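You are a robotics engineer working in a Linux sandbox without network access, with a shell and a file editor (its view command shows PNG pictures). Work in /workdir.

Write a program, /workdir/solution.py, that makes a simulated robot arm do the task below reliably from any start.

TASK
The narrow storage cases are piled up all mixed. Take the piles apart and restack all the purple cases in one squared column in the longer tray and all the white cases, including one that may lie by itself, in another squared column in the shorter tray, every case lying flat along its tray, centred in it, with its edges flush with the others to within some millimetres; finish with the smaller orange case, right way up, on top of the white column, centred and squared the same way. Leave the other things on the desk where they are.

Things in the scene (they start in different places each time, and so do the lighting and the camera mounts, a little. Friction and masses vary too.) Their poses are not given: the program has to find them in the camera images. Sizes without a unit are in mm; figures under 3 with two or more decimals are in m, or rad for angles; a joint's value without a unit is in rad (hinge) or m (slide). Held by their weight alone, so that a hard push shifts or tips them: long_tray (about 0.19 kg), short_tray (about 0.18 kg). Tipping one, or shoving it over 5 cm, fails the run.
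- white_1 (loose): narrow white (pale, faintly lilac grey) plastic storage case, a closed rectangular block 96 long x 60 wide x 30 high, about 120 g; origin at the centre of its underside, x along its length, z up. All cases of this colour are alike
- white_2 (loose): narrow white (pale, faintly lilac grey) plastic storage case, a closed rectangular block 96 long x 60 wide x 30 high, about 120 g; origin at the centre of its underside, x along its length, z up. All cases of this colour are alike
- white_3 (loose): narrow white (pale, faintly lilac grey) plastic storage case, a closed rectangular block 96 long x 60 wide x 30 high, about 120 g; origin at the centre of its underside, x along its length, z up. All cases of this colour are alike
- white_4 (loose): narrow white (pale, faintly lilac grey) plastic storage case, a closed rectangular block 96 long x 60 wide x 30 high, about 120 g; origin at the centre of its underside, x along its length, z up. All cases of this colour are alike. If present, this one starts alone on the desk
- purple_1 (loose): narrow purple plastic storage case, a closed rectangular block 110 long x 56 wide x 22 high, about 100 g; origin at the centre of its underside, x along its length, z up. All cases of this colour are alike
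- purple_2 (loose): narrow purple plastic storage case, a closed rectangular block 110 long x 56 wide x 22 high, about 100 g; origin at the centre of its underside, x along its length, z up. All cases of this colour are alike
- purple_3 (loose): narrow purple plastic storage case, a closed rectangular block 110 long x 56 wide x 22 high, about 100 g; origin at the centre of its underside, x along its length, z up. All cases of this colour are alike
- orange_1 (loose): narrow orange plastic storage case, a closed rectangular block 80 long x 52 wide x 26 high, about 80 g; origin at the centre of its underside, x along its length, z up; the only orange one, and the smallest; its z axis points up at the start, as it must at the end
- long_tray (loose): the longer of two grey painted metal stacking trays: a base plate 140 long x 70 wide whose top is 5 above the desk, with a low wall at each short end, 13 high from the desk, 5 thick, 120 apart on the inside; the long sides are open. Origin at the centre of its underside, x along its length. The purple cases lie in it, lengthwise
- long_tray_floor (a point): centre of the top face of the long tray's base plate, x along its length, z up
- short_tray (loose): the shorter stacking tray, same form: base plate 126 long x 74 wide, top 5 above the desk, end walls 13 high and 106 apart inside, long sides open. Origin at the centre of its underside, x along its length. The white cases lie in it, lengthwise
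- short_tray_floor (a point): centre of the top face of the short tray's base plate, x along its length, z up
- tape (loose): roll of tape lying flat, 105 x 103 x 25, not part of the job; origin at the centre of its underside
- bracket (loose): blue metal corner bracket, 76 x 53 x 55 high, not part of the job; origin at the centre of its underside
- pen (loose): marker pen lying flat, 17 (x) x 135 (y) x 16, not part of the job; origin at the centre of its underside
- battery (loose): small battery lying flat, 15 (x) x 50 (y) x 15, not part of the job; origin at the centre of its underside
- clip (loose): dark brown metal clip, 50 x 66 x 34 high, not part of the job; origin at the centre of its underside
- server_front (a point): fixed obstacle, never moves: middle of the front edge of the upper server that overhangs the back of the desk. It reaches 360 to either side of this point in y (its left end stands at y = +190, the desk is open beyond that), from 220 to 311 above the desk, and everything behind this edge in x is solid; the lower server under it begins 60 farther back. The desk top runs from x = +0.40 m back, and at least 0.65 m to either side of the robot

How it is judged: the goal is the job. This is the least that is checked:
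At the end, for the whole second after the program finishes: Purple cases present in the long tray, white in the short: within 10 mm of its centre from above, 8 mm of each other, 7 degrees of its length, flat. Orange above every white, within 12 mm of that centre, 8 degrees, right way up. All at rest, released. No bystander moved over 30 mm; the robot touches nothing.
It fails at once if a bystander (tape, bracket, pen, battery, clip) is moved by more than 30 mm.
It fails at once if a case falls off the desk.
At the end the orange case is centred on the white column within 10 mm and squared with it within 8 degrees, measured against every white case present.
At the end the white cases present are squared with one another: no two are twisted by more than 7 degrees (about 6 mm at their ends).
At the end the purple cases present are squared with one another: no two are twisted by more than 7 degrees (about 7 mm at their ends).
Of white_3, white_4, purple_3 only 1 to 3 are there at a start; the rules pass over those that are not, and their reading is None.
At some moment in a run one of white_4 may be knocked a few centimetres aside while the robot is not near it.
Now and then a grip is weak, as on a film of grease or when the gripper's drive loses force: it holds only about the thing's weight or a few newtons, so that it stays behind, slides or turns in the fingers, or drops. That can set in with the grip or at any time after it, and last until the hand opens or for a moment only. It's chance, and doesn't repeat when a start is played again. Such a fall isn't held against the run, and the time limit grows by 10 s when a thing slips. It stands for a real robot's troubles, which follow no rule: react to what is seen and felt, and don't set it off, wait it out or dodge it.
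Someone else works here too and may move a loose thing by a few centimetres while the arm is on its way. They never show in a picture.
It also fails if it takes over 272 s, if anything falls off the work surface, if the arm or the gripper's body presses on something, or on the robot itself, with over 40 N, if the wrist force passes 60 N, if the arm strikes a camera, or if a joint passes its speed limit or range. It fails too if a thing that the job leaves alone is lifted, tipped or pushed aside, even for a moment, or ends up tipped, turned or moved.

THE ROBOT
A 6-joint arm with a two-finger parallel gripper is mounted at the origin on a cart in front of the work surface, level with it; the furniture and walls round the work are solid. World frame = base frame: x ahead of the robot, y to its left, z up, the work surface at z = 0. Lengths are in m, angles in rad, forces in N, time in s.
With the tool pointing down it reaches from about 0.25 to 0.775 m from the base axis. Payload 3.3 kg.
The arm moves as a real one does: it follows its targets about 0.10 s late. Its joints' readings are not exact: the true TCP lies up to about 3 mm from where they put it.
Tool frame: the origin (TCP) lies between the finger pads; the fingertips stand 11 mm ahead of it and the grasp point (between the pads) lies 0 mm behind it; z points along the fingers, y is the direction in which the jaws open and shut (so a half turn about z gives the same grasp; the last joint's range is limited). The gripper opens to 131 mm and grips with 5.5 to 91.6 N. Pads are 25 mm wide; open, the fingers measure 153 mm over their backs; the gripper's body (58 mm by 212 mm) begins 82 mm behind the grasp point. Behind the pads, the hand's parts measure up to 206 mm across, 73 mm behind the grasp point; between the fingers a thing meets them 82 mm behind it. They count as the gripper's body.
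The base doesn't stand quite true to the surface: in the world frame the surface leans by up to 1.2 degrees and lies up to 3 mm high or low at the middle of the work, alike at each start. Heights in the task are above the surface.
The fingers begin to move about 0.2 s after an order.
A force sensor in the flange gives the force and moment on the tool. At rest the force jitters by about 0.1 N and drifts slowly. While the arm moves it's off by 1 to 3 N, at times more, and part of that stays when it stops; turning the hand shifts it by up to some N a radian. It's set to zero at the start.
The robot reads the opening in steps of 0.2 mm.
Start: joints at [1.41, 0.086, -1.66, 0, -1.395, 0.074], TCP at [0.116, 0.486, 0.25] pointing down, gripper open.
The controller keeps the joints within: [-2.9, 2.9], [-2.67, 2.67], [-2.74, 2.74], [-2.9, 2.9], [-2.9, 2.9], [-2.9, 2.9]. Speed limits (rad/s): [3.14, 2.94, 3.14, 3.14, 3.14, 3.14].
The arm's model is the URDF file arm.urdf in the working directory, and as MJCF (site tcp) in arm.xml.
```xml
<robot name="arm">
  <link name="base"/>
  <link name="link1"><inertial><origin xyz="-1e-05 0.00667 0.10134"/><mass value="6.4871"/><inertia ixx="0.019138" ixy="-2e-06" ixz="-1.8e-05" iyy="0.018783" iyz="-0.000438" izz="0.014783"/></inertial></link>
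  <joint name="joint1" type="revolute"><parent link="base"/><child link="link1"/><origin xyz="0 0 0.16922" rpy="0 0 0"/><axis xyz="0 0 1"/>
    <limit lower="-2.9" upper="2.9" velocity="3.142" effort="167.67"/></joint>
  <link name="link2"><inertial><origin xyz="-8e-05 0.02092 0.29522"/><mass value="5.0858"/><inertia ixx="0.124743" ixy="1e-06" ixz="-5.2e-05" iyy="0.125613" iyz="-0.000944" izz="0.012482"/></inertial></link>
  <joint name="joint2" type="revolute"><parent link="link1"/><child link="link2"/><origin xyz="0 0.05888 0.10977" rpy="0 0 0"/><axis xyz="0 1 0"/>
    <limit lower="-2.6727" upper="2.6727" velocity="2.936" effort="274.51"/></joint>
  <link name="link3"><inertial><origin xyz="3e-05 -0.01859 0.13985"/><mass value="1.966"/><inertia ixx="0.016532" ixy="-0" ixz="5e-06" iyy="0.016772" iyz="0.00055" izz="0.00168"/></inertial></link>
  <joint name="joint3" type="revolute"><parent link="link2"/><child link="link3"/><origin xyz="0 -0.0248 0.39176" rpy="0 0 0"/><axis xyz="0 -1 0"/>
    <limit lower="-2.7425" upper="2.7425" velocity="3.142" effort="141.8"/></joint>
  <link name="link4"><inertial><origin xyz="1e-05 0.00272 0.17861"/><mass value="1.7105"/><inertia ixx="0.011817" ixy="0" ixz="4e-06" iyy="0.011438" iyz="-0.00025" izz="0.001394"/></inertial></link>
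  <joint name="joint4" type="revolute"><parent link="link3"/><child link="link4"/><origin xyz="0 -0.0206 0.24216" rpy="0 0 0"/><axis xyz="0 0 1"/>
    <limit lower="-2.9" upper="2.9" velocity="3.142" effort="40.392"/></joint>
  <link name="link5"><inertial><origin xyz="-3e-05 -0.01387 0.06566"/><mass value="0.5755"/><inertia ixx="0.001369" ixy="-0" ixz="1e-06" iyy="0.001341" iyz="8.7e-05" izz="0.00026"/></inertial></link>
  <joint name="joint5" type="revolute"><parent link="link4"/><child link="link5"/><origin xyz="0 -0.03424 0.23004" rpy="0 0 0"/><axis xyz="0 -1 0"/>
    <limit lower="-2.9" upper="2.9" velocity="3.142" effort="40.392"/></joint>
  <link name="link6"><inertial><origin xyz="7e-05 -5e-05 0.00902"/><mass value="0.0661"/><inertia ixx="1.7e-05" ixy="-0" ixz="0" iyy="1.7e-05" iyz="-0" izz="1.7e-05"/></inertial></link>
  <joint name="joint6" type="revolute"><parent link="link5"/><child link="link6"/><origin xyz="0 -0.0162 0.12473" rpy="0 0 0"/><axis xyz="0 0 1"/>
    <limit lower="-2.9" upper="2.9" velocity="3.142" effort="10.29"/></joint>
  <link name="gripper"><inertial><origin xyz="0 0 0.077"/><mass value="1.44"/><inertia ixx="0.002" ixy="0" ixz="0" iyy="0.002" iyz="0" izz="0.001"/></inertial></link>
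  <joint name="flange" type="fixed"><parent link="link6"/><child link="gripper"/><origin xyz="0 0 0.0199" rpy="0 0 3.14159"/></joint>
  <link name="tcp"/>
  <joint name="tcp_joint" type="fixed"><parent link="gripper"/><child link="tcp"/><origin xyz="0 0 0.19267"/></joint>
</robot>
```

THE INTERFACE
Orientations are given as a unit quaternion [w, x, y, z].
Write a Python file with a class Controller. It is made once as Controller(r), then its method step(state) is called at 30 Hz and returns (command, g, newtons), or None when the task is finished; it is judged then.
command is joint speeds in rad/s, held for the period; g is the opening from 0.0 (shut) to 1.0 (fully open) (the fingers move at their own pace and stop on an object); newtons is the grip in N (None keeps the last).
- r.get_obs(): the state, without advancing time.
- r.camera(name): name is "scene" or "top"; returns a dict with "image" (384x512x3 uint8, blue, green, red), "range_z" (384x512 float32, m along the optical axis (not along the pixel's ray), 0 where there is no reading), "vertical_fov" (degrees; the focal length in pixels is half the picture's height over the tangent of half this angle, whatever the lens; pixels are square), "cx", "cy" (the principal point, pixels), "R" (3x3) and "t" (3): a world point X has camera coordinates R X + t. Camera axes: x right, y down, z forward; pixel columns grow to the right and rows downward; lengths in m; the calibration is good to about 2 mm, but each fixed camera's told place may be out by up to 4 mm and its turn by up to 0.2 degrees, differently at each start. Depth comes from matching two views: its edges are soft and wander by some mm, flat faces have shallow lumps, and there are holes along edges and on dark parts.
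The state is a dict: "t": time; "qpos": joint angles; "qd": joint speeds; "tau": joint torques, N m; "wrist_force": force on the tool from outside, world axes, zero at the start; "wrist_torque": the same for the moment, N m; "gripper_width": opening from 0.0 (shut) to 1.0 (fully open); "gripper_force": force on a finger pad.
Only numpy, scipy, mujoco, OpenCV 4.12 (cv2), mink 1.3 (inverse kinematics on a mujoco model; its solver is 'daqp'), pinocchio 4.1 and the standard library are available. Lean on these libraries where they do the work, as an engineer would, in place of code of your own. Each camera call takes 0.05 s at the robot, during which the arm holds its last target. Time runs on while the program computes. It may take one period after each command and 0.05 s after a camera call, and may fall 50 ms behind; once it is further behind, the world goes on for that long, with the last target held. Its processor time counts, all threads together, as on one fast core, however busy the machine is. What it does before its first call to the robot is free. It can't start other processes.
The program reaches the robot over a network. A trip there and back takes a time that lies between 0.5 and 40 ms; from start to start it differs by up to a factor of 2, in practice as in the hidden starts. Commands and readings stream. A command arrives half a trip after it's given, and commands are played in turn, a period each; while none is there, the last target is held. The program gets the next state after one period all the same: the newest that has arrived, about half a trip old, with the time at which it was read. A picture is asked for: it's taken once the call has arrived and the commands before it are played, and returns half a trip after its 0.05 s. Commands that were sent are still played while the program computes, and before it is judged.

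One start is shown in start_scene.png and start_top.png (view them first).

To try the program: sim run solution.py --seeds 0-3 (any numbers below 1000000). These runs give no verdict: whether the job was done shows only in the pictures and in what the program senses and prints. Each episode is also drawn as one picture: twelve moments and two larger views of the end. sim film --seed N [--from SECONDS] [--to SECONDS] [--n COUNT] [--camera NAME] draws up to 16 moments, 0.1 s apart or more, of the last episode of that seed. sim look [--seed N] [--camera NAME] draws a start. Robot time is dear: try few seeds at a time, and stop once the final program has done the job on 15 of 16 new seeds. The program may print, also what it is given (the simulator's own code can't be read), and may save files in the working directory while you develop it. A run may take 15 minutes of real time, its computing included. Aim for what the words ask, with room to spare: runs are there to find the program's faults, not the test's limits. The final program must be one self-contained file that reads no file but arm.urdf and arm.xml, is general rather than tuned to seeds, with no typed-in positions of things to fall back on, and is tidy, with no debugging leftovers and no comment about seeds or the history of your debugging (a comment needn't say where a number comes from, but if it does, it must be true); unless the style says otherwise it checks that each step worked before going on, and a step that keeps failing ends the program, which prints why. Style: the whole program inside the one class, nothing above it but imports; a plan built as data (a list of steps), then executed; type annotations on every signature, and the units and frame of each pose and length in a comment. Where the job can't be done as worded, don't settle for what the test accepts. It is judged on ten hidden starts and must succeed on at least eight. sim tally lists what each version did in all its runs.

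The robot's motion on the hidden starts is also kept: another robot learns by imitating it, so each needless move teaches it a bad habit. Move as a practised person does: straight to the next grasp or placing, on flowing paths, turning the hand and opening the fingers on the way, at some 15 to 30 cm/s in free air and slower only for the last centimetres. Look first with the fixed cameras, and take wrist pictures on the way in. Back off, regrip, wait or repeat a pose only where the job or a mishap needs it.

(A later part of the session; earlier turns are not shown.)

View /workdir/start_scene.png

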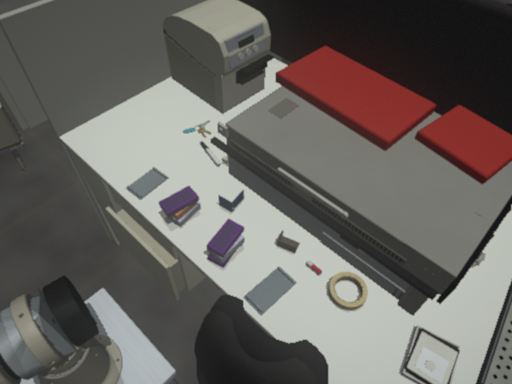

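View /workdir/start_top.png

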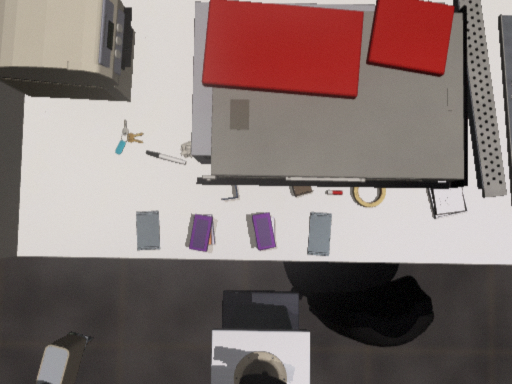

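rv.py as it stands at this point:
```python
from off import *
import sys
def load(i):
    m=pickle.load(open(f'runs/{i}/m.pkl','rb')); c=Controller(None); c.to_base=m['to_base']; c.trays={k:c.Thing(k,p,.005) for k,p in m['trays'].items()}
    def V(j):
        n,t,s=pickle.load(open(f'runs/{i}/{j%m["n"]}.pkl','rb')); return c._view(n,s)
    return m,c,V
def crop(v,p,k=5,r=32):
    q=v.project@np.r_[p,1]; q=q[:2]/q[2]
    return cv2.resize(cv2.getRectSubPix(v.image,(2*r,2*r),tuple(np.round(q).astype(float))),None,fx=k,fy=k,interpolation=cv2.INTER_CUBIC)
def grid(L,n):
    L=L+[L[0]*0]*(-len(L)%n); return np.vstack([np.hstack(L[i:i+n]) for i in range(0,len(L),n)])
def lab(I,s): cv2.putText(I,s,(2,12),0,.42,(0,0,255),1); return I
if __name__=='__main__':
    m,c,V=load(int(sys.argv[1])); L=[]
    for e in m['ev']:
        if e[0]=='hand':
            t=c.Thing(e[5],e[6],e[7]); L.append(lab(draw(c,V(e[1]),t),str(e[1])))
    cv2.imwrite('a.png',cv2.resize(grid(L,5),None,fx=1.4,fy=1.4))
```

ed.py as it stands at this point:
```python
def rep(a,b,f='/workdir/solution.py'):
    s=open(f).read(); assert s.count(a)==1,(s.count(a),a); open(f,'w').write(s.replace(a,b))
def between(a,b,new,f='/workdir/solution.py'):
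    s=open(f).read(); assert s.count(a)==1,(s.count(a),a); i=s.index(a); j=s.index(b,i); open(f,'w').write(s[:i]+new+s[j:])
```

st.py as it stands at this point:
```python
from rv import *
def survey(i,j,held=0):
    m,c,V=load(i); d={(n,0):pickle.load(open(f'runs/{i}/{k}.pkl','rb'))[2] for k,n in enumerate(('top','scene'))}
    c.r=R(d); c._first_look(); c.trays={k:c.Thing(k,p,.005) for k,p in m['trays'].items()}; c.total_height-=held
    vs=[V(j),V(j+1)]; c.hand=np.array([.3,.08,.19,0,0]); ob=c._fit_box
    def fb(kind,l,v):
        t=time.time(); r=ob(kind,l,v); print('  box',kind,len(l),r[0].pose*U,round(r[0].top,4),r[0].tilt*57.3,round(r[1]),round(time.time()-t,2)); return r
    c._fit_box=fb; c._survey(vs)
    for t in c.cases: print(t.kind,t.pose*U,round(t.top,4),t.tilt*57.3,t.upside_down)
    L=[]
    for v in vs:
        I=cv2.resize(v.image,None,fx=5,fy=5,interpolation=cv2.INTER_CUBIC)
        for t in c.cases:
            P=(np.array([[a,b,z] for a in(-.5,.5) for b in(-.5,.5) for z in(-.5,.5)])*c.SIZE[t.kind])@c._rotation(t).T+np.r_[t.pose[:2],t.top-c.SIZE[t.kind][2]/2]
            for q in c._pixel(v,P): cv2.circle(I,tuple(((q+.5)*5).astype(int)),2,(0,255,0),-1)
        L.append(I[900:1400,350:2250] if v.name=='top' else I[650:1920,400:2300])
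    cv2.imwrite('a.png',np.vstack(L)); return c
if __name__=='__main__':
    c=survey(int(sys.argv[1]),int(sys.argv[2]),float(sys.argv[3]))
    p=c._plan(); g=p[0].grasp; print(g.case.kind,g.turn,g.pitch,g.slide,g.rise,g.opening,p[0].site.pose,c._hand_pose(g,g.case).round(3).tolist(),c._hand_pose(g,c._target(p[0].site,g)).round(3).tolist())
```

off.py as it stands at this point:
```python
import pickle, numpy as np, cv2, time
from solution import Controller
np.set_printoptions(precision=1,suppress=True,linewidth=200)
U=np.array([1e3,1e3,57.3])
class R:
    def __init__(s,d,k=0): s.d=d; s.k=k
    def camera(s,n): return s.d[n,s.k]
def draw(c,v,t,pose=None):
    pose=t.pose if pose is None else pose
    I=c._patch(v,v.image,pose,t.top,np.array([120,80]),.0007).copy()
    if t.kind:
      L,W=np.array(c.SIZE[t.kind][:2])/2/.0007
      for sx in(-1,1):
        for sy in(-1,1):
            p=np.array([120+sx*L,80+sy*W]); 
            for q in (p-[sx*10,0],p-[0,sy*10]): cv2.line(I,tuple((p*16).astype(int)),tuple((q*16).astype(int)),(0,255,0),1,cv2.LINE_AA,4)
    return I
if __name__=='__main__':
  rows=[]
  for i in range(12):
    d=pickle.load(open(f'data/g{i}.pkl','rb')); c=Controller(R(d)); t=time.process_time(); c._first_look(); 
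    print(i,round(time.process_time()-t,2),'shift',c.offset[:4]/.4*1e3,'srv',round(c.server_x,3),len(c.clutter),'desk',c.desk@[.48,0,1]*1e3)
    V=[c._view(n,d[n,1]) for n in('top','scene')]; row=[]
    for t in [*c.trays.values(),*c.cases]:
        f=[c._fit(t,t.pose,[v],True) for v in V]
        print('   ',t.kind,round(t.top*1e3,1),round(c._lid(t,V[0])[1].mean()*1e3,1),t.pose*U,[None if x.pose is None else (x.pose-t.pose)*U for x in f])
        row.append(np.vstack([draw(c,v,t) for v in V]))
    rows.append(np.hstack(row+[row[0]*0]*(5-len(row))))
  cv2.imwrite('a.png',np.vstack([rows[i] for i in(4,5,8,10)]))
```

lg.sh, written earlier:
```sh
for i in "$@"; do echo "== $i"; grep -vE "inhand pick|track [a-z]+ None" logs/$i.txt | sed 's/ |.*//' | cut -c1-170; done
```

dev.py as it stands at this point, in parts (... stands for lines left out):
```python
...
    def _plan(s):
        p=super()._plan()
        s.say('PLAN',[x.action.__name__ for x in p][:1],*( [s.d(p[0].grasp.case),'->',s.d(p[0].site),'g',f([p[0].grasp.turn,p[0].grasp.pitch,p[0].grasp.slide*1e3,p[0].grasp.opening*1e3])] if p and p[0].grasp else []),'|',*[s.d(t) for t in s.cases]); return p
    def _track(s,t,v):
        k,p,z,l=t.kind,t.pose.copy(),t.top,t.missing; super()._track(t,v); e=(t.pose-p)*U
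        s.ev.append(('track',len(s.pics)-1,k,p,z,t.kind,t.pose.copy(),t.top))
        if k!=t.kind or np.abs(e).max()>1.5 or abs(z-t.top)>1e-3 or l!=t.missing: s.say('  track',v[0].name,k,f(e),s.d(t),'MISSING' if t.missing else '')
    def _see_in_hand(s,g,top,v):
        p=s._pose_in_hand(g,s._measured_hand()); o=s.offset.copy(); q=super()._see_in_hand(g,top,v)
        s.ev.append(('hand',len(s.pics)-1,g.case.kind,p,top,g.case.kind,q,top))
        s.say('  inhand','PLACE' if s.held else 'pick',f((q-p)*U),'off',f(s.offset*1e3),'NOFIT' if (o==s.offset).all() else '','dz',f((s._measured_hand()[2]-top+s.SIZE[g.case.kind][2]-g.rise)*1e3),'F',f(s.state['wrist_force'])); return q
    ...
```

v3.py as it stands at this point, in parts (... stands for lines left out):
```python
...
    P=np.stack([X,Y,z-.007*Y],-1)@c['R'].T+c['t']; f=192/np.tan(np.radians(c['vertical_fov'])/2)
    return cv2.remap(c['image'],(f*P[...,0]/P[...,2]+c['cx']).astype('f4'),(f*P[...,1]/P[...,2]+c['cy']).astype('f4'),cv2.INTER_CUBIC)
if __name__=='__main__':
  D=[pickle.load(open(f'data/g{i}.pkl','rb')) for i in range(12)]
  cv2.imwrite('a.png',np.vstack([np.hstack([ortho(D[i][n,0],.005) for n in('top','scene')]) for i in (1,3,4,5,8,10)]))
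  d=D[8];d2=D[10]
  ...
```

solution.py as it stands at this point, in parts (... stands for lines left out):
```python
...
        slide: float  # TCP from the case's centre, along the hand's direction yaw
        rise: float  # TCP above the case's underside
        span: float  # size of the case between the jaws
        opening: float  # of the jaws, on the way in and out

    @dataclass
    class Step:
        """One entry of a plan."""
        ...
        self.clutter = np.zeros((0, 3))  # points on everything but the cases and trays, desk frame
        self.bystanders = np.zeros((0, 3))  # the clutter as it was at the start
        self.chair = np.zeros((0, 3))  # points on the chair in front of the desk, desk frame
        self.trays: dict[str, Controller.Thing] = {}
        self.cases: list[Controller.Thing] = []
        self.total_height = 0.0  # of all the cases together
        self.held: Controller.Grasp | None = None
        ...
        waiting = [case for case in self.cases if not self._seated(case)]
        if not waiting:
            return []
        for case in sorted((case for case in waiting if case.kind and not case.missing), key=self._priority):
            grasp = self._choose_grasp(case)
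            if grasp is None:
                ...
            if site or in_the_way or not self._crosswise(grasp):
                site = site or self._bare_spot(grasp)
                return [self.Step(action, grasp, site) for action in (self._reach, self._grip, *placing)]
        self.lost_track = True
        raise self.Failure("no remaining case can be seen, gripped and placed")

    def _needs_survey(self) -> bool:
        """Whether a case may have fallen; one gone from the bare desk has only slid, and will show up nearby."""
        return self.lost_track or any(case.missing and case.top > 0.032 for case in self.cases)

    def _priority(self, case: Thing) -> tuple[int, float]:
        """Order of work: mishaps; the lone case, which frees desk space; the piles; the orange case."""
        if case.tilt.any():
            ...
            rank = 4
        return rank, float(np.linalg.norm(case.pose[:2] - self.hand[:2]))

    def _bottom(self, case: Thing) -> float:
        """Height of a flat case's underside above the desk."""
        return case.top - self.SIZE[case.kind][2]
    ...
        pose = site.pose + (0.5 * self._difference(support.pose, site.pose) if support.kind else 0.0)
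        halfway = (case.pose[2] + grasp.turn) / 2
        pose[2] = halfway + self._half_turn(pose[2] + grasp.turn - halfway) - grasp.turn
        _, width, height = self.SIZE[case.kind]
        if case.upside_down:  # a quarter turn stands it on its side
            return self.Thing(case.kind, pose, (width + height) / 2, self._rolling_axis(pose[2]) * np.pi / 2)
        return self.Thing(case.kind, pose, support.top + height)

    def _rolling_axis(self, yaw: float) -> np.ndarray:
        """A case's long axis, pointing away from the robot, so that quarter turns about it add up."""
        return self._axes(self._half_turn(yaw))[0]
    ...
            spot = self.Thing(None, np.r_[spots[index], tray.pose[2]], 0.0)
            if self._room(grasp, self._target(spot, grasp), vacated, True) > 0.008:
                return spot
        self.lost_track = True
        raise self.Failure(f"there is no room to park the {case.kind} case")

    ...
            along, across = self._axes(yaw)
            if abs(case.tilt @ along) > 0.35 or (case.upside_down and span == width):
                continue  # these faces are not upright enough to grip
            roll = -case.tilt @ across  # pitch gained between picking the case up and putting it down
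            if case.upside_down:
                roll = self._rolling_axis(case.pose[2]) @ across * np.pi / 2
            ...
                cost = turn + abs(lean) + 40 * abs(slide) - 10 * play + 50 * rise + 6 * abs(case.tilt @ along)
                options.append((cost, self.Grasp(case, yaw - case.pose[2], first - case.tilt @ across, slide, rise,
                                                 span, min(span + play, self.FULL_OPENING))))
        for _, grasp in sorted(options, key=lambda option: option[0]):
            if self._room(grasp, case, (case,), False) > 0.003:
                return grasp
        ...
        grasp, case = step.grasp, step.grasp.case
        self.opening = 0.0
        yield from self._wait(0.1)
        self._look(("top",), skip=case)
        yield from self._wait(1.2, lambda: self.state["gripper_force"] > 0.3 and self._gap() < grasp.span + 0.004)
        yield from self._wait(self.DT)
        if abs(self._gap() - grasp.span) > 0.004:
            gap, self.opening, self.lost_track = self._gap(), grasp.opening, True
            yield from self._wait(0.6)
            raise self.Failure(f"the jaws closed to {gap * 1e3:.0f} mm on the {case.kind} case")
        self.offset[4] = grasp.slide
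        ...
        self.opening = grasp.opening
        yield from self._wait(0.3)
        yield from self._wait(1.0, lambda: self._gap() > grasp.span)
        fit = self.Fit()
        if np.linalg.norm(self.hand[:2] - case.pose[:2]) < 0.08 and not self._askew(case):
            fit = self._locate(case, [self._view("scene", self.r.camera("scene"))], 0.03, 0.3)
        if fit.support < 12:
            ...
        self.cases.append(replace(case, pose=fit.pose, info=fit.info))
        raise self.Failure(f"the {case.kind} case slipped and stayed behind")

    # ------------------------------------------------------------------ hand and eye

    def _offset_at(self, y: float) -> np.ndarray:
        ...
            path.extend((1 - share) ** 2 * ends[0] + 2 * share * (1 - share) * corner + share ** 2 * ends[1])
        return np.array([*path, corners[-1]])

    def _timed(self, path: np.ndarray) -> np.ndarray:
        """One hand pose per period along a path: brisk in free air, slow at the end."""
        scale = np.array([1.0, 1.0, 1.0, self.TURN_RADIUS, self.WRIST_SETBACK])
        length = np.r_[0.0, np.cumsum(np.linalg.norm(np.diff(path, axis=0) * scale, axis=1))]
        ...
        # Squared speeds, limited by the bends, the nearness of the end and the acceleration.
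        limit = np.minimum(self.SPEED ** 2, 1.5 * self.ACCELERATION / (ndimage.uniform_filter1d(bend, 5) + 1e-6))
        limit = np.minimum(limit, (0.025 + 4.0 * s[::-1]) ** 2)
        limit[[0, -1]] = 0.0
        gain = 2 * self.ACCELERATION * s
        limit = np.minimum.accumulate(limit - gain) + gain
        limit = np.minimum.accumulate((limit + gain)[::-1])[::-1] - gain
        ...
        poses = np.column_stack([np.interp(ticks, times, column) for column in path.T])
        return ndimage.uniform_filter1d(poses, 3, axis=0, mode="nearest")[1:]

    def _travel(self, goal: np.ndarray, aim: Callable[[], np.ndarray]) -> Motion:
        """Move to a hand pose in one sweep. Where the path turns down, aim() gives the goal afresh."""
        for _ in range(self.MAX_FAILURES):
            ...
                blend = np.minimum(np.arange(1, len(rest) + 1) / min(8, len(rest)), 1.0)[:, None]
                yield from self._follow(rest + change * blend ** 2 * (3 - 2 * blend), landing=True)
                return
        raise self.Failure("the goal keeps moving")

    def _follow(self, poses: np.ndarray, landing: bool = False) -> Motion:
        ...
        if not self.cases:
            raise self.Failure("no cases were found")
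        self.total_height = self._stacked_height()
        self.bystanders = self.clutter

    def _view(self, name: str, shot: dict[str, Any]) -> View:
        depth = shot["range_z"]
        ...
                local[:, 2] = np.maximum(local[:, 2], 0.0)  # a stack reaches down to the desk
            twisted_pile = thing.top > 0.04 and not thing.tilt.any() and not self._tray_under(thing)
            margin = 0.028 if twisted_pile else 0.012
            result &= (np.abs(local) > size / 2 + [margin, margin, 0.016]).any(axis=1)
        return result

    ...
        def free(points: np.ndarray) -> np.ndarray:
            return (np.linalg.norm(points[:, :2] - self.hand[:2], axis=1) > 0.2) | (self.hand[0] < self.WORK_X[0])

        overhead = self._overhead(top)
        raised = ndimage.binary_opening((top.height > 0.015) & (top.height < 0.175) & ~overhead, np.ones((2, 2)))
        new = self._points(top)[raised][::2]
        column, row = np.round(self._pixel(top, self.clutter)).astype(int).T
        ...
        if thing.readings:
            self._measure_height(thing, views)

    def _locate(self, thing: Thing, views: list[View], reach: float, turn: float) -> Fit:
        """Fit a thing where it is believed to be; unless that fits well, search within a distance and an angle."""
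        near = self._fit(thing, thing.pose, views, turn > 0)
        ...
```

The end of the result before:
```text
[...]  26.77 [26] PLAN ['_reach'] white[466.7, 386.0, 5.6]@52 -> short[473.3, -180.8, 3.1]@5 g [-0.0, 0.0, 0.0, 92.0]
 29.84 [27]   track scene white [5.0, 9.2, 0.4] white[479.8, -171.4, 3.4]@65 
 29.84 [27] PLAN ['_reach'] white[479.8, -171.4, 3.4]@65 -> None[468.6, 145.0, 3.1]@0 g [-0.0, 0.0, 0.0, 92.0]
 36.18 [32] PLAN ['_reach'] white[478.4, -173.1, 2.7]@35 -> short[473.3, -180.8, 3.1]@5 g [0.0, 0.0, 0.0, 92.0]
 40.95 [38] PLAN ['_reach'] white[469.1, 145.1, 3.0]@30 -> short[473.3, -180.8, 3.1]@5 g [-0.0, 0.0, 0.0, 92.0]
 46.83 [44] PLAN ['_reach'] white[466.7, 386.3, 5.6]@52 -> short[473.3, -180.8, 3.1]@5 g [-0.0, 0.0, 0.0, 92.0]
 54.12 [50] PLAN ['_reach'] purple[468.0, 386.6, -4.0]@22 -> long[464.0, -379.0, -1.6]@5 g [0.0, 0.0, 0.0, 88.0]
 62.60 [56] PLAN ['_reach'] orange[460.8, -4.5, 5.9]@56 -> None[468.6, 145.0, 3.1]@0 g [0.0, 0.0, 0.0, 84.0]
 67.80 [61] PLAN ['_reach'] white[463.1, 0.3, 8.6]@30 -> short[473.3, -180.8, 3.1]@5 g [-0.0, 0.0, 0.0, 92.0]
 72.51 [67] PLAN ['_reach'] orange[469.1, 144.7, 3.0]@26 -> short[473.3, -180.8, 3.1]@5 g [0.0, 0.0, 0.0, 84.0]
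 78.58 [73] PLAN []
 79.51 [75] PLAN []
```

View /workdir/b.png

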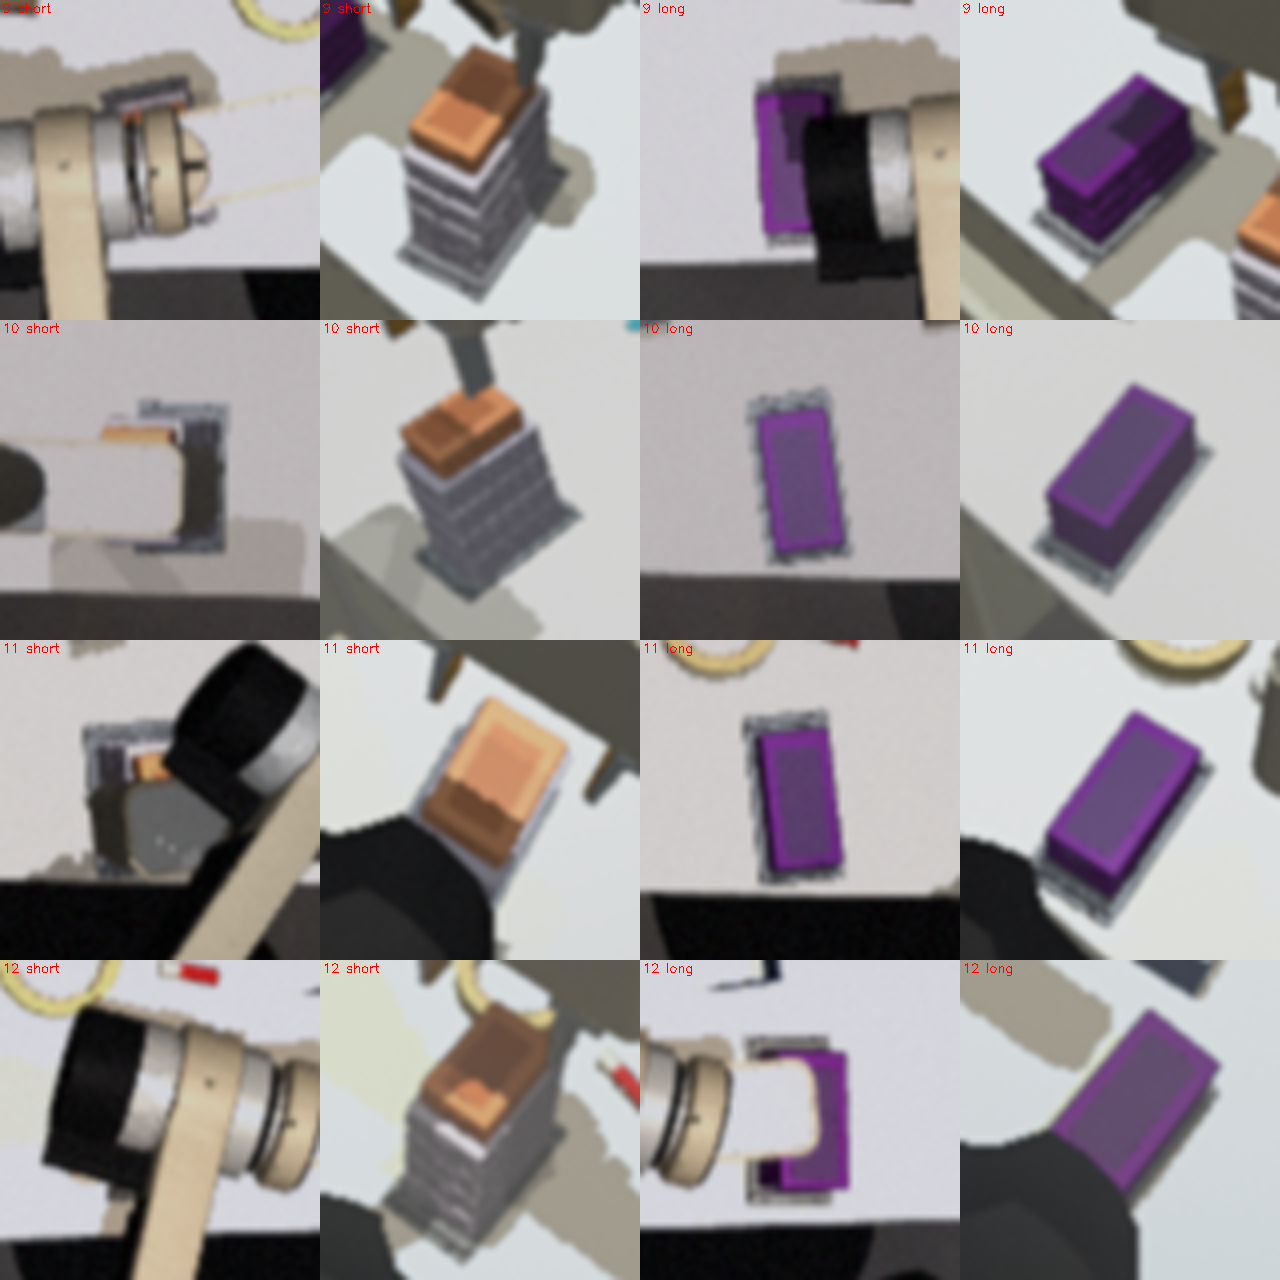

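```bash
cd /workdir; python - <<'E'
from rv import *
def first(i):
    d={(n,0):pickle.load(open(f'runs/{i}/{k}.pkl','rb'))[2] for k,n in enumerate(('top','scene'))}
    c=Controller(R(d)); c._first_look(); return c
c=first(9); print(c.clutter[c.clutter[:,0]<.55]*1e3, c.chair.min(0),c.chair.max(0),len(c.chair))
# in-hand fits from the top camera at release
for i in (0,7,8,11,12,9,10):
    m,c,V=load(i); out=[]
    for e in m['ev']:
        if e[0]=='hand' and V(e[1]+1).name=='top':
            f=c._locate(c.Thing(e[5],e[6],e[7]),[V(e[1]+1)],.014,0.)
            out.append((round(e[6][1],2),e[5][0],None if f.pose is None else (np.round((f.pose-e[6])[:2]*1e3,1).tolist(),int(f.support))))
    print(i,out)
m,c,V=load(12); c.desk=m['desk']; T=[];P=[]
for st,h,o,dt,held in m['log']: c.state=st; T.append(st['t']); P.append(c._measured_hand())
T=np.array(T);P=np.array(P); s=np.linalg.norm(np.diff(P[:,:3],axis=0),axis=1)/np.diff(T)
I=np.full((700,1800,3),255,'u1')
def pl(x,y,col): cv2.polylines(I,[np.c_[x,y].astype(int)],False,col,1,cv2.LINE_AA)
pl(T[1:]*90,350-s*1000,(255,0,0)); pl(T*90,350-P[:,2]*1000,(0,0,255)); k=T<27; pl(900-P[k,1]*1500,690-P[k,2]*1500,(0,120,0))
cv2.imwrite('a.png',I); print(np.sort([l[3] for l in m['log']])[-12:]*1e3)
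E
```

View /workdir/a.png

```text
[[510.3 447.8  20.2]
 [493.8 442.9  25.4]
 [480.6 441.3  19.7]
 [454.8  22.8  21. ]
 [457.6 434.9  19.1]
 [454.4 434.2  21.5]
 [450.9 436.   15.2]
 [447.8 434.5  20.4]
 [431.7 429.2  27.6]
 [428.1 431.3  20.1]
 [424.9 430.8  22.1]] [ 0.2 -0.5  0. ] [ 0.3 -0.2  0.4] 1034
0 [(np.float64(-0.38), 'w', None), (np.float64(-0.0), 'p', None), (np.float64(-0.38), 'w', None), (np.float64(-0.38), 'w', None), (np.float64(-0.0), 'p', None), (np.float64(-0.0), 'p', None), (np.float64(-0.38), 'w', None), (np.float64(-0.21), 'o', None), (np.float64(-0.38), 'w', None), (np.float64(-0.38), 'o', None)]
7 [(np.float64(-0.38), 'p', None), (np.float64(-0.18), 'w', None), (np.float64(-0.38), 'p', None), (np.float64(-0.18), 'w', None), (np.float64(-0.38), 'p', None), (np.float64(-0.18), 'w', None), (np.float64(-0.18), 'w', None), (np.float64(-0.18), 'o', None)]
8 [(np.float64(-0.18), 'p', None), (np.float64(-0.39), 'w', None), (np.float64(-0.18), 'p', None), (np.float64(-0.39), 'w', None), (np.float64(-0.39), 'w', None)]
11 [(np.float64(-0.38), 'w', None), (np.float64(-0.39), 'w', None), (np.float64(-0.39), 'w', None), (np.float64(-0.18), 'p', None), (np.float64(-0.18), 'p', None), (np.float64(-0.39), 'w', None), (np.float64(-0.39), 'o', None)]
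12 [(np.float64(-0.18), 'w', None), (np.float64(-0.18), 'w', None), (np.float64(-0.38), 'p', None), (np.float64(-0.38), 'p', None), (np.float64(-0.18), 'w', None), (np.float64(-0.18), 'w', None), (np.float64(-0.18), 'w', None), (np.float64(-0.38), 'p', None), (np.float64(-0.18), 'w', None), (np.float64(-0.18), 'o', None)]
9 [(np.float64(0.0), 'w', None), (np.float64(0.0), 'w', None), (np.float64(0.19), 'p', None), (np.float64(0.0), 'w', ([-4.3, -1.0], 15)), (np.float64(-0.0), 'w', None), (np.float64(0.19), 'p', None), (np.float64(0.19), 'p', None), (np.float64(0.0), 'w', None), (np.float64(-0.0), 'o', None)]
10 [(np.float64(0.38), 'w', None), (np.float64(0.38), 'w', None), (np.float64(0.38), 'w', None), (np.float64(0.0), 'p', None), (np.float64(0.38), 'w', None), (np.float64(0.0), 'p', None), (np.float64(0.0), 'p', None), (np.float64(0.38), 'w', None), (np.float64(0.38), 'o', None)]
[ 46.5  46.5  46.6  47.5  50.3  50.4  50.9  51.8  54.1  60.9  65.9 292.2]
```

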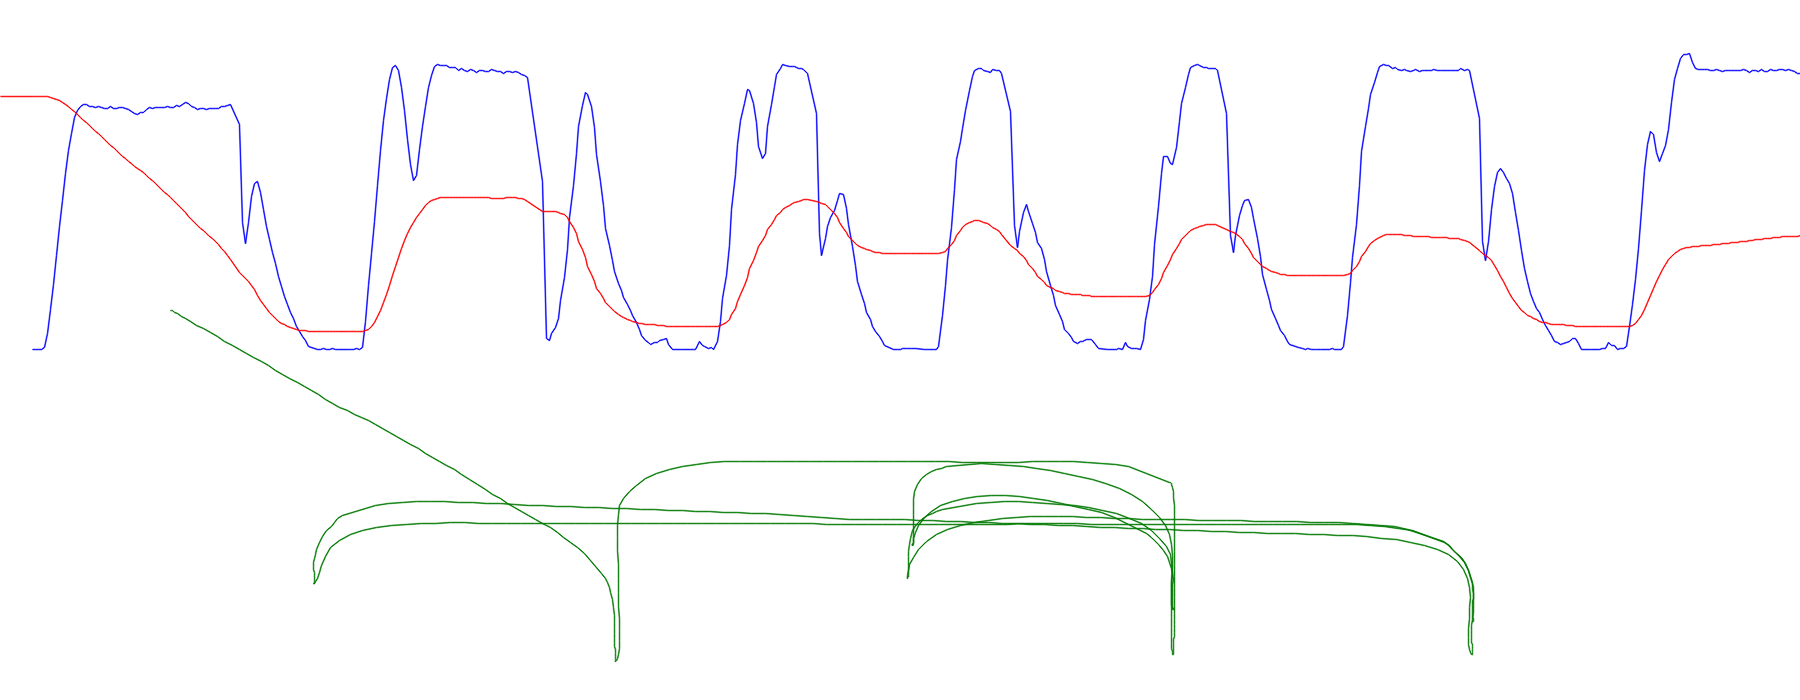

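```bash
cd /workdir; python - <<'E'
from ed import *
between("        for case in sorted((case for case in waiting","        self.lost_track = True\n        raise self.Failure(\"no remaining",'''        moves = []
        for case in waiting:
            grasp = self._choose_grasp(case) if case.kind and not case.missing else None
            if grasp is None:
                continue
            rank, site = self._rank(case), self._tray_for(grasp)
            if site is None and rank > 1:
                if self._bottom(case) < 0.012 and self._crosswise(grasp):
                    continue  # it covers nothing, so it can wait where it is
                rank = 6  # parking comes last
            moves.append((rank, np.linalg.norm(case.pose[:2] - self.hand[:2]), grasp, site))
        if moves:
            _, _, grasp, site = min(moves, key=lambda move: move[:2])
            site = site or self._bare_spot(grasp)
            return [self.Step(action, grasp, site) for action in (self._reach, self._grip, *placing)]
''')
between("    def _priority(","    def _bottom(",'''    def _rank(self, case: Thing) -> int:
        """Order of work: mishaps, a lone white case (which frees desk space), white, purple, orange."""
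        if case.tilt.any():
            return 0
        if self._tray_under(case) or case.upside_down:
            return 1
        if case.kind == "white":
            return 2 if self._bottom(case) < 0.012 else 3
        return 4 if case.kind == "purple" else 5

''')
rep("        opening: float  # of the jaws, on the way in and out\n","        opening: float  # of the jaws, on the way in and out\n        last_tilt: float  # of the case about the jaws' axis, as it is put down\n")
between("        _, width, height = self.SIZE[case.kind]\n        if case.upside_down","    def _rolling_axis",'''        tilt = grasp.last_tilt * self._axes(pose[2] + grasp.turn)[1]
        target = self.Thing(case.kind, pose, 0.0, tilt)
        target.top = support.top - self._outline(target)[:, 2].min()
        return target

''')
between("            roll = -case.tilt @ across","        for _, grasp in sorted(options",'''            tilt = case.tilt @ across
            if case.upside_down:  # a quarter turn stands it on its side
                last_tilts = [self._rolling_axis(case.pose[2]) @ across * np.pi / 2]
            else:  # if it cannot be laid flat, it is tipped far enough to fall flat, or just taken into the open
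                last_tilts = [0.0] if abs(tilt) < 0.6 else [0.0, np.copysign(0.5, tilt), tilt]
            for (rank, last_tilt), lean, slide, play, rise in itertools.product(
                    enumerate(last_tilts), (0.0, -0.3, 0.3, -0.55, 0.55), (0.0, -0.015, 0.015), (0.032, 0.016),
                    (0.018, 0.022)):
                first, last = lean - (last_tilt - tilt) / 2, lean + (last_tilt - tilt) / 2  # the hand's pitch
                steepest = max(abs(first), abs(last))
                if steepest > 0.85 or (steepest > 0.2 and rise < 0.02):
                    continue
                cost = 2 * rank + turn + abs(lean) + 40 * abs(slide) - 10 * play + 50 * rise + 6 * abs(case.tilt @ along)
                options.append((cost, self.Grasp(case, yaw - case.pose[2], first - tilt, slide, rise, span,
                                                 min(span + play, self.FULL_OPENING), last_tilt)))
''')
rep('''        self._look(("top",), skip=case)
''','''        self._look(("top",), skip=case)
        if self._needs_survey() or (step.site.kind and self._tray_for(grasp) is None):
            self.opening = grasp.opening
            yield from self._wait(0.3)
            raise self.Failure(f"the place for the {case.kind} case has changed")
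''')
between("        fit = self.Fit()\n        if np.linalg.norm(self.hand[:2] - case","    # ------------------------------------------------------------------ hand and eye",'''        near_start = np.linalg.norm(self.hand[:2] - case.pose[:2]) < 0.08 and not self._askew(case)
        self.cases = [other for other in self.cases if np.linalg.norm(other.pose[:2] - case.pose[:2]) > 0.045]
        self.cases.append(case)
        case.info = np.zeros((3, 3))
        if near_start and self._track(case, [self._view("scene", self.r.camera("scene"))]):
            raise self.Failure(f"the {case.kind} case slipped and stayed behind")
        self.lost_track = True
        raise self.Failure(f"the {case.kind} case fell out of the hand")

''')
between("    def _track(","    def _locate(",'''    def _track(self, thing: Thing, views: list[View]) -> bool:
        """Update one flat thing; returns whether it was seen well. It takes good evidence to say it has moved."""
        if thing.kind is None:
            return self._uncover(thing, views)
        is_case = thing in self.cases
        fit = self._locate(thing, views, 0.064, 0.6)
        if fit.pose is None:
            thing.missing |= is_case and self._lid_shares(thing, thing.pose, views)[1] > 0.2
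            return False
        change = fit.pose - thing.pose
        laden = not is_case and any(self._tray_under(case) is thing for case in self.cases)
        moved = np.linalg.norm(change[:2]) > (0.006 if laden else 0.004) or abs(change[2]) > 0.07
        if moved:
            if fit.support < 14 or fit.share <= 0.5:
                return False
            if is_case and fit.support < 30:  # little of it shows, so the depth must agree
                before, after = (self._lid_shares(thing, pose, views)[1] for pose in (thing.pose, fit.pose))
                if before < after + 0.04:
                    return False
            thing.pose, thing.info = fit.pose, fit.info
        elif not laden and fit.support >= 20:
            thing.info = 0.8 * thing.info + fit.info
            thing.pose = thing.pose + np.linalg.solve(thing.info, fit.info @ change)
        thing.missing = False
        if is_case and (moved or thing.readings):
            self._measure_height(thing, views)
        return fit.support >= 14

    def _uncover(self, thing: Thing, views: list[View]) -> bool:
        """Find the kind and pose of a case whose cover has been taken off; returns whether it was seen well."""
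        case = replace(thing)
        fit = self._search(case, views, 0.026, 0.9) if self._identify(case, views) else self.Fit()
        if fit.support < 16 or fit.share <= 0.35:
            return False
        thing.kind, thing.pose, thing.info = case.kind, fit.pose, fit.info
        self._measure_height(thing, views)
        return True

''')
rep("(top.height > 0.015) & (top.height < 0.175) & ~overhead, np.ones((2, 2)))","(height > 0.015) & (height < 0.175) & ~overhead & ~fringe, np.ones((2, 2)))")
rep("        overhead = self._overhead(top)\n","        overhead, height = self._overhead(top), cv2.medianBlur(top.height, 3)\n        fringe = height < 0.5 * cv2.dilate(np.where(height < 1, height, 0), np.ones((7, 7)))  # the blur round a step\n")
rep("[margin, margin, 0.016]","[margin, margin, 0.018]")
rep("    def _timed(self, path: np.ndarray) -> np.ndarray:\n        \"\"\"One hand pose per period along a path: brisk in free air, slow at the end.\"\"\"","    def _timed(self, path: np.ndarray, look_from: float = 0.0) -> np.ndarray:\n        \"\"\"One hand pose per period along a path: brisk in free air, slow at the end.\n\n        It eases off for a picture where the level distance to the end falls below look_from.\n        \"\"\"")
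rep("        limit[[0, -1]] = 0.0\n","        look = np.argmax(np.linalg.norm(path[:, :2] - path[-1, :2], axis=1) < look_from)\n        limit[look] = min(limit[look], (self.SPEED / 2) ** 2)\n        limit[[0, -1]] = 0.0\n")
between("    def _travel(","        raise self.Failure(\"the goal keeps",'''    def _look_from(self, goal: np.ndarray) -> float:
        """How far short of a goal to take the last picture of it.

        As late as possible, unless the chair hides one end of the place, for then the hand must not hide the other.
        """
        column, row = np.round(self._pixel(self.first_scene, goal[:3] - [0.06, 0.0, 0.02])).astype(int)
        behind_chair = self.first_scene.height[np.clip(row, 0, 383), np.clip(column, 0, 511)] > 0.2
        return 0.14 if behind_chair and self.hand[1] > goal[1] + 0.16 else 0.012

    def _travel(self, goal: np.ndarray, aim: Callable[[], np.ndarray]) -> Motion:
        """Move to a hand pose in one sweep. Near the end aim() gives the goal afresh, and the change is blended in."""
        for _ in range(self.MAX_FAILURES):
            look_from = self._look_from(goal)
            poses = self._timed(self._rounded(self._route(goal)), look_from)
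            distance = np.linalg.norm(poses[:, :2] - goal[:2], axis=1)
            look = int(np.argmax(distance < look_from) or np.argmax(poses[:, 2]))
            yield from self._follow(poses[:look])
            change = aim() - goal
            goal = goal + change
            if np.linalg.norm(change[:3]) < 0.005 + 0.25 * look_from and abs(change[3]) < 0.12:
                rest = poses[look:]
                periods = min(np.sum(distance[look:] > 0.012) + 8, len(rest))
                blend = np.minimum(np.arange(1, len(rest) + 1) / periods, 1.0)[:, None]
                yield from self._follow(rest + change * blend ** 2 * (3 - 2 * blend), landing=True)
                return
''')
rep("        self.bystanders = self.clutter\n","        self.bystanders, self.first_scene = self.clutter, scene\n")
rep("        self.trays: dict[str, Controller.Thing] = {}\n","        self.first_scene: Controller.View | None = None\n        self.trays: dict[str, Controller.Thing] = {}\n")
rep("super()._track(t,v); e=","ok=super()._track(t,v); e=",'/workdir/dev.py')
rep("'MISSING' if t.missing else '')\n","'MISSING' if t.missing else '')\n        return ok\n",'/workdir/dev.py')
E
python st.py 8 46 0; python - <<'E'
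from off import *
for i in range(12):
    d=pickle.load(open(f'data/g{i}.pkl','rb')); c=Controller(R(d)); c._first_look(); c.hand=np.array([.116,.486,.25,1.3,0]); p=c._plan()
    print(i,round(c.total_height*1e3),len(c.clutter),(c.clutter[:,0]<.55).sum(),p[0].grasp.case.kind,p[0].site.kind,c._look_from(np.array([.46,-.38,.023,0,0])),c._look_from(np.array([.46,-.38,.083,0,0])),c._look_from(np.array([.46,-.19,.023,0,0])))
E
cat > inj.py <<'E'
import sys; sys.path.insert(0,'/workdir')
import dev, numpy as np
class Controller(dev.Controller):
    "Lets go of chosen cases in mid carry."
    def __init__(s,r): super().__init__(r); s.rng=np.random.default_rng(); s.n=0; s.cur=None; s.at=None; s.drop=0
    def step(s,st):
        if s.held is not s.cur:
            s.cur=s.held; s.at=None
            if s.held and not s._askew(s.held.case) and s.n<2 and s.rng.random()<.45: s.at=st['t']+s.rng.uniform(.6,1.5)
        if s.at and st['t']>s.at and s.hand[2]>.06: s.at=None; s.drop=6; s.n+=1; s.say('INJECT',s.held.case.kind,s.hand*1e3)
        c=super().step(st)
        if c is not None and s.drop: s.drop-=1; c=(c[0],(s.cur.span+.012)/.131 if s.cur else c[1],c[2])
        return c
E
sim run inj.py --seeds 10-13; sh lg.sh 13 14 15 16 | grep -v inhand
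```

```text
  box white 368 [ 428.5 -464.1   14.1] 0.043 [-86.6 -21.7] 1980 0.46
white [ 439.5 -385.     5.6] 0.065 [0. 0.] False
purple [ 454.3 -181.9    6.3] 0.049 [0. 0.] False
orange [465.3 149.9   4.7] 0.026 [0. 0.] False
white [ 428.5 -464.1   14.1] 0.043 [-86.6 -21.7] False
white -1.5707963267948963 1.5583395843253205 0.0 0.018 0.128 [ 0.5 -0.   0.1] [0.432, -0.462, 0.028, -1.324, 0.0] [0.468, -0.018, 0.03, -1.48, -0.0]
0 212 100 4 white short 0.14 0.14 0.012
1 160 83 7 white short 0.14 0.14 0.012
2 152 76 2 purple long 0.14 0.14 0.012
3 212 63 0 white short 0.14 0.14 0.012
4 212 57 1 white short 0.14 0.14 0.012
5 212 91 1 white short 0.14 0.14 0.012
6 152 81 4 purple long 0.14 0.14 0.012
7 160 98 3 white short 0.14 0.14 0.012
8 212 74 0 white short 0.14 0.14 0.012
9 212 33 4 white short 0.14 0.14 0.012
10 212 71 2 white short 0.14 0.14 0.012
11 212 130 6 white short 0.14 0.14 0.012
seed 10: ran (112.28 s, 0.44 s of it while the program computed)
  peaks (forces smoothed over 0.04 s; joint_speed as a share of its limit): {'wrist_N': 28.28, 'joint_speed': 0.34}; upsets: ['white_4 knocked at 53.4 s']
  printed:
    34.7 s: the white case fell out of the hand
    40.1 s: the place for the purple case has changed
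    Column with purple on top: 71 mm high, 2.4 mm and 0.2 degrees off its tray
    Column with orange on top: 151 mm high, 0.3 mm and 0.3 degrees off its tray
    run 15
seed 11: ran (68.3 s, 0.29 s of it while the program computed)
  peaks (forces smoothed over 0.04 s; joint_speed as a share of its limit): {'wrist_N': 28.78, 'joint_speed': 0.36}; upsets: ['white_4 knocked at 29.3 s']
  printed:
    30.7 s: the purple case fell out of the hand
    Column with purple on top: 71 mm high, 2.9 mm and 0.3 degrees off its tray
    Column with orange on top: 151 mm high, 2.4 mm and 0.2 degrees off its tray
    run 14
seed 12: stopped at 20.07 s: the force at the wrist passed 60 N (20.07 s, 0.2 s of it while the program computed)
  peaks (forces smoothed over 0.04 s; joint_speed as a share of its limit): {'wrist_N': 61.96, 'joint_speed': 0.24}; upsets: ['white_4 knocked at 10.9 s']
seed 13: ran (57.99 s, 0.17 s of it while the program computed)
  peaks (forces smoothed over 0.04 s; joint_speed as a share of its limit): {'wrist_N': 26.07, 'joint_speed': 0.29}; upsets: ['short_tray was moved 32 mm at 10.0 s']
  printed:
    5.2 s: the white case fell out of the hand
    11.0 s: the white case fell out of the hand
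    Column with purple on top: 71 mm high, 1.1 mm and 0.2 degrees off its tray
    Column with orange on top: 121 mm high, 1.1 mm and 0.5 degrees off its tray
    run 13
seed 10 drawn, picture: /workdir/pics/film_31_10.png
seed 11 drawn, picture: /workdir/pics/film_31_11.png
seed 12 drawn, picture: /workdir/pics/film_31_12.png
seed 13 drawn, picture: /workdir/pics/film_31_13.png
4 run
== 13
  0.00 [1] PLAN ['_reach'] white[477.2, 385.6, 19.2]@108 -> short[468.2, -193.9, -8.9]@5 g [-0.0, 0.0, 0.0, 92.0]
  4.09 [4] INJECT white [ 4.76113596e+02  2.43097517e+02  1.31119617e+02  2.16984113e+02
 -3.75126942e-16]
  5.22 [4] PLAN ['_stand_back_and_survey']
  6.72 [6] PLAN ['_reach'] white[463.8, 136.8, 5.1]@35 -> short[468.2, -193.9, -8.9]@5 g [0.0, 0.0, 0.0, 92.0]
  9.02 [9]   track scene purple [0.6, 0.6, -0.0] purple[472.7, 388.8, 24.8]@78 
  9.85 [9] INJECT white [4.66028314e+02 6.47067312e+01 1.17098650e+02 4.06374972e+01
 3.17116766e-50]
 10.98 [9] PLAN ['_stand_back_and_survey']
 12.82 [11]   track top short [-17.3, -26.9, -0.0] short[450.9, -220.7, -8.9]@5 
 12.82 [11] PLAN ['_reach'] white[465.8, 13.3, 1.6]@104 -> short[450.9, -220.7, -8.9]@5 g [0.0, 0.0, 0.0, 92.0]
 17.82 [17] PLAN ['_reach'] purple[480.5, -2.6, 7.6]@74 -> long[459.7, 188.5, -2.0]@5 g [-0.0, 0.0, 0.0, 88.0]
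 22.65 [23] PLAN ['_reach'] white[478.6, -5.1, 11.7]@52 -> short[450.8, -220.9, -9.0]@5 g [0.0, 0.0, 0.0, 92.0]
 27.45 [29] PLAN ['_reach'] purple[479.0, -1.7, 7.1]@22 -> long[459.7, 188.6, -1.9]@5 g [0.0, 0.0, 0.0, 88.0]
 32.32 [35] PLAN ['_reach'] purple[472.0, 386.5, 24.8]@78 -> long[459.7, 188.6, -1.9]@5 g [0.0, 0.0, 0.0, 88.0]
 36.72 [40]   track scene orange [-0.0, -0.1, 1.7] orange[471.4, 386.2, 12.9]@56 
 37.05 [41] PLAN ['_reach'] orange[471.1, 386.2, 13.2]@56 -> None[465.0, 30.0, -9.0]@0 g [0.0, 0.0, 0.0, 84.0]
 42.72 [46] PLAN ['_reach'] white[470.6, 382.5, 11.2]@30 -> short[450.8, -220.9, -9.0]@5 g [-0.0, 0.0, 0.0, 92.0]
 49.98 [52] PLAN ['_reach'] orange[465.0, 29.8, -9.2]@26 -> short[450.8, -220.9, -9.0]@5 g [0.0, 0.0, 0.0, 84.0]
 55.48 [58] PLAN []
 56.42 [60] PLAN []
== 14
  0.00 [1]   track top long [-1.7, -0.6, -0.7] long[471.2, 0.3, 6.7]@5 
  0.00 [1] PLAN ['_reach'] white[454.8, 381.2, 0.5]@30 -> short[465.4, -381.2, 0.6]@5 g [0.0, 0.0, 0.0, 92.0]
  8.93 [7] PLAN ['_reach'] white[455.5, 194.2, -22.6]@108 -> short[465.2, -381.2, 0.9]@5 g [0.0, 0.0, 0.0, 92.0]
 11.47 [8]   track scene white [2.4, 2.1, -0.0] white[468.1, -379.7, 0.9]@35 
 16.67 [13] PLAN ['_reach'] purple[460.4, -194.7, -4.6]@74 -> long[471.8, 0.3, 6.8]@5 g [-0.0, 0.0, 0.0, 88.0]
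 21.43 [19] PLAN ['_reach'] white[463.9, -190.3, -0.5]@52 -> short[465.2, -381.2, 0.9]@5 g [0.0, 0.0, 0.0, 92.0]
 26.27 [25] PLAN ['_reach'] purple[467.2, -193.1, -10.8]@22 -> long[471.7, 0.4, 6.9]@5 g [-0.0, 0.0, 0.0, 88.0]
 29.55 [28] INJECT purple [ 4.69944013e+002 -9.62157076e+001  7.93395698e+001 -3.07431631e+001
  2.41005843e-142]
 30.70 [29] PLAN ['_stand_back_and_survey']
 32.40 [31] PLAN ['_reach'] purple[472.9, 10.5, -1.5]@27 -> long[471.7, 0.4, 6.9]@5 g [0.0, 0.0, 0.0, 88.0]
 36.62 [37]   track top purple [0.5, 0.7, 0.3] purple[458.5, 194.7, -21.0]@78 
 36.86 [37] PLAN ['_reach'] purple[477.4, -93.8, 6.2]@22 -> long[471.5, 0.5, 6.6]@5 g [-0.0, 0.0, 0.0, 72.0]
 39.58 [41]   track scene purple [0.1, 0.1, -0.0] purple[459.0, 195.8, -20.9]@82 
 39.58 [41] INJECT purple [ 4.73996826e+002 -1.17018586e+001  7.73939190e+001  1.10819074e+002
 -2.09359508e-210]
 41.67 [43] PLAN ['_reach'] purple[458.9, 195.5, -20.8]@82 -> long[471.5, 0.5, 6.6]@5 g [-0.0, 0.0, 0.0, 88.0]
 47.20 [49] PLAN ['_reach'] orange[454.6, 193.8, -20.4]@56 -> None[468.4, -220.0, 0.9]@0 g [0.0, 0.0, 0.0, 84.0]
 53.12 [54] PLAN ['_reach'] white[455.5, 195.7, -13.3]@30 -> short[465.2, -381.2, 0.9]@5 g [0.0, 0.0, 0.0, 92.0]
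 60.52 [60] PLAN ['_reach'] orange[468.5, -220.5, 0.6]@26 -> short[465.2, -381.2, 0.9]@5 g [-0.0, 0.0, 0.0, 84.0]
 65.76 [66] PLAN []
 66.69 [68] PLAN []
== 15
  0.00 [1] PLAN ['_reach'] white[469.0, 187.2, -4.5]@30 -> short[466.7, 7.3, 9.3]@5 g [0.0, 0.0, 0.0, 92.0]
  6.17 [7] PLAN ['_reach'] white[461.6, -179.3, -7.6]@108 -> short[466.6, 7.2, 9.2]@5 g [-0.0, 0.0, 0.0, 92.0]
  9.83 [11] INJECT white [4.67991052e+02 2.76979854e+00 8.80102598e+01 1.58534865e+02
 6.09852811e-50]
 12.78 [14] PLAN ['_reach'] purple[465.9, -177.7, -10.2]@78 -> long[479.4, 377.1, 9.9]@5 g [0.0, 0.0, 0.0, 88.0]
 19.08 [20] PLAN ['_reach'] purple[455.3, -376.5, 10.4]@74 -> long[479.4, 377.1, 9.8]@5 g [0.0, 0.0, 0.0, 88.0]
 28.16 [26] PLAN ['_reach'] white[457.1, -377.9, 2.9]@52 -> short[466.6, 7.2, 9.2]@5 g [0.0, 0.0, 0.0, 92.0]
 33.57 [29] INJECT white [ 4.63012641e+02 -1.86714492e+02  1.06398323e+02  1.08229174e+02
  4.63737350e-80]
 34.70 [29] PLAN ['_stand_back_and_survey']
 36.37 [31] PLAN ['_reach'] purple[459.3, -374.2, 9.7]@22 -> long[479.4, 377.1, 9.8]@5 g [-0.0, 0.0, 0.0, 88.0]
 39.72 [33]   track top purple [-0.1, -0.0, 0.1] purple[478.6, 377.8, 9.2]@53 
 40.09 [33] PLAN ['_reach'] purple[478.6, 377.8, 9.2]@53 -> None[473.0, 210.0, 9.8]@0 g [-0.0, 0.0, 0.0, 88.0]
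 43.29 [34]   track scene purple [-1.1, -4.1, 0.0] purple[477.6, 373.7, 9.2]@53 
 47.37 [38] PLAN ['_reach'] purple[478.8, 376.6, 10.2]@31 -> long[479.4, 377.1, 9.8]@5 g [0.0, 0.0, 0.0, 88.0]
 48.30 [39]   track scene purple [2.5, 1.7, -0.3] purple[475.5, 211.7, 9.5]@22 
 52.08 [44] PLAN ['_reach'] purple[475.8, 211.9, 9.4]@22 -> long[479.5, 377.1, 9.9]@5 g [-0.0, 0.0, 0.0, 88.0]
 53.84 [46]   track top white [5.6, 13.5, -1.5] white[472.5, 22.0, 7.9]@65 
 56.58 [50] PLAN ['_reach'] white[472.7, 21.8, 8.0]@65 -> None[473.0, 180.0, 9.2]@0 g [0.0, 0.0, 0.0, 92.0]
 61.76 [55] PLAN ['_reach'] purple[459.2, -374.2, 9.7]@22 -> long[479.5, 377.1, 9.9]@5 g [0.0, 0.0, 0.0, 88.0]
 70.36 [61] PLAN ['_reach'] white[452.3, -60.0, 9.0]@35 -> None[473.0, -335.0, 9.2]@0 g [-1.6, 0.0, 0.0, 128.0]
 77.72 [66] PLAN ['_reach'] white[469.2, 21.5, 8.9]@35 -> short[466.6, 7.2, 9.2]@5 g [-0.0, 0.0, 0.0, 92.0]
 83.12 [72] PLAN ['_reach'] white[473.6, 181.2, 9.4]@30 -> short[466.6, 7.2, 9.2]@5 g [0.0, 0.0, 0.0, 92.0]
 87.67 [78] PLAN ['_reach'] white[475.0, -334.4, 9.5]@30 -> short[466.6, 7.2, 9.2]@5 g [-0.0, 0.0, 0.0, 92.0]
 93.75 [84] PLAN ['_reach'] orange[468.7, -178.2, -14.5]@56 -> None[473.0, -335.0, 9.2]@0 g [0.0, 0.0, 0.0, 84.0]
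 98.42 [89] PLAN ['_reach'] white[469.8, -184.6, -10.4]@30 -> short[466.6, 7.2, 9.2]@5 g [0.0, 0.0, 0.0, 92.0]
103.33 [95] PLAN ['_reach'] orange[473.9, -335.9, 9.0]@26 -> short[466.6, 7.2, 9.2]@5 g [0.0, 0.0, 0.0, 84.0]
109.71 [101] PLAN []
110.64 [103] PLAN []
== 16
grep: logs/16.txt: No such file or directory
```

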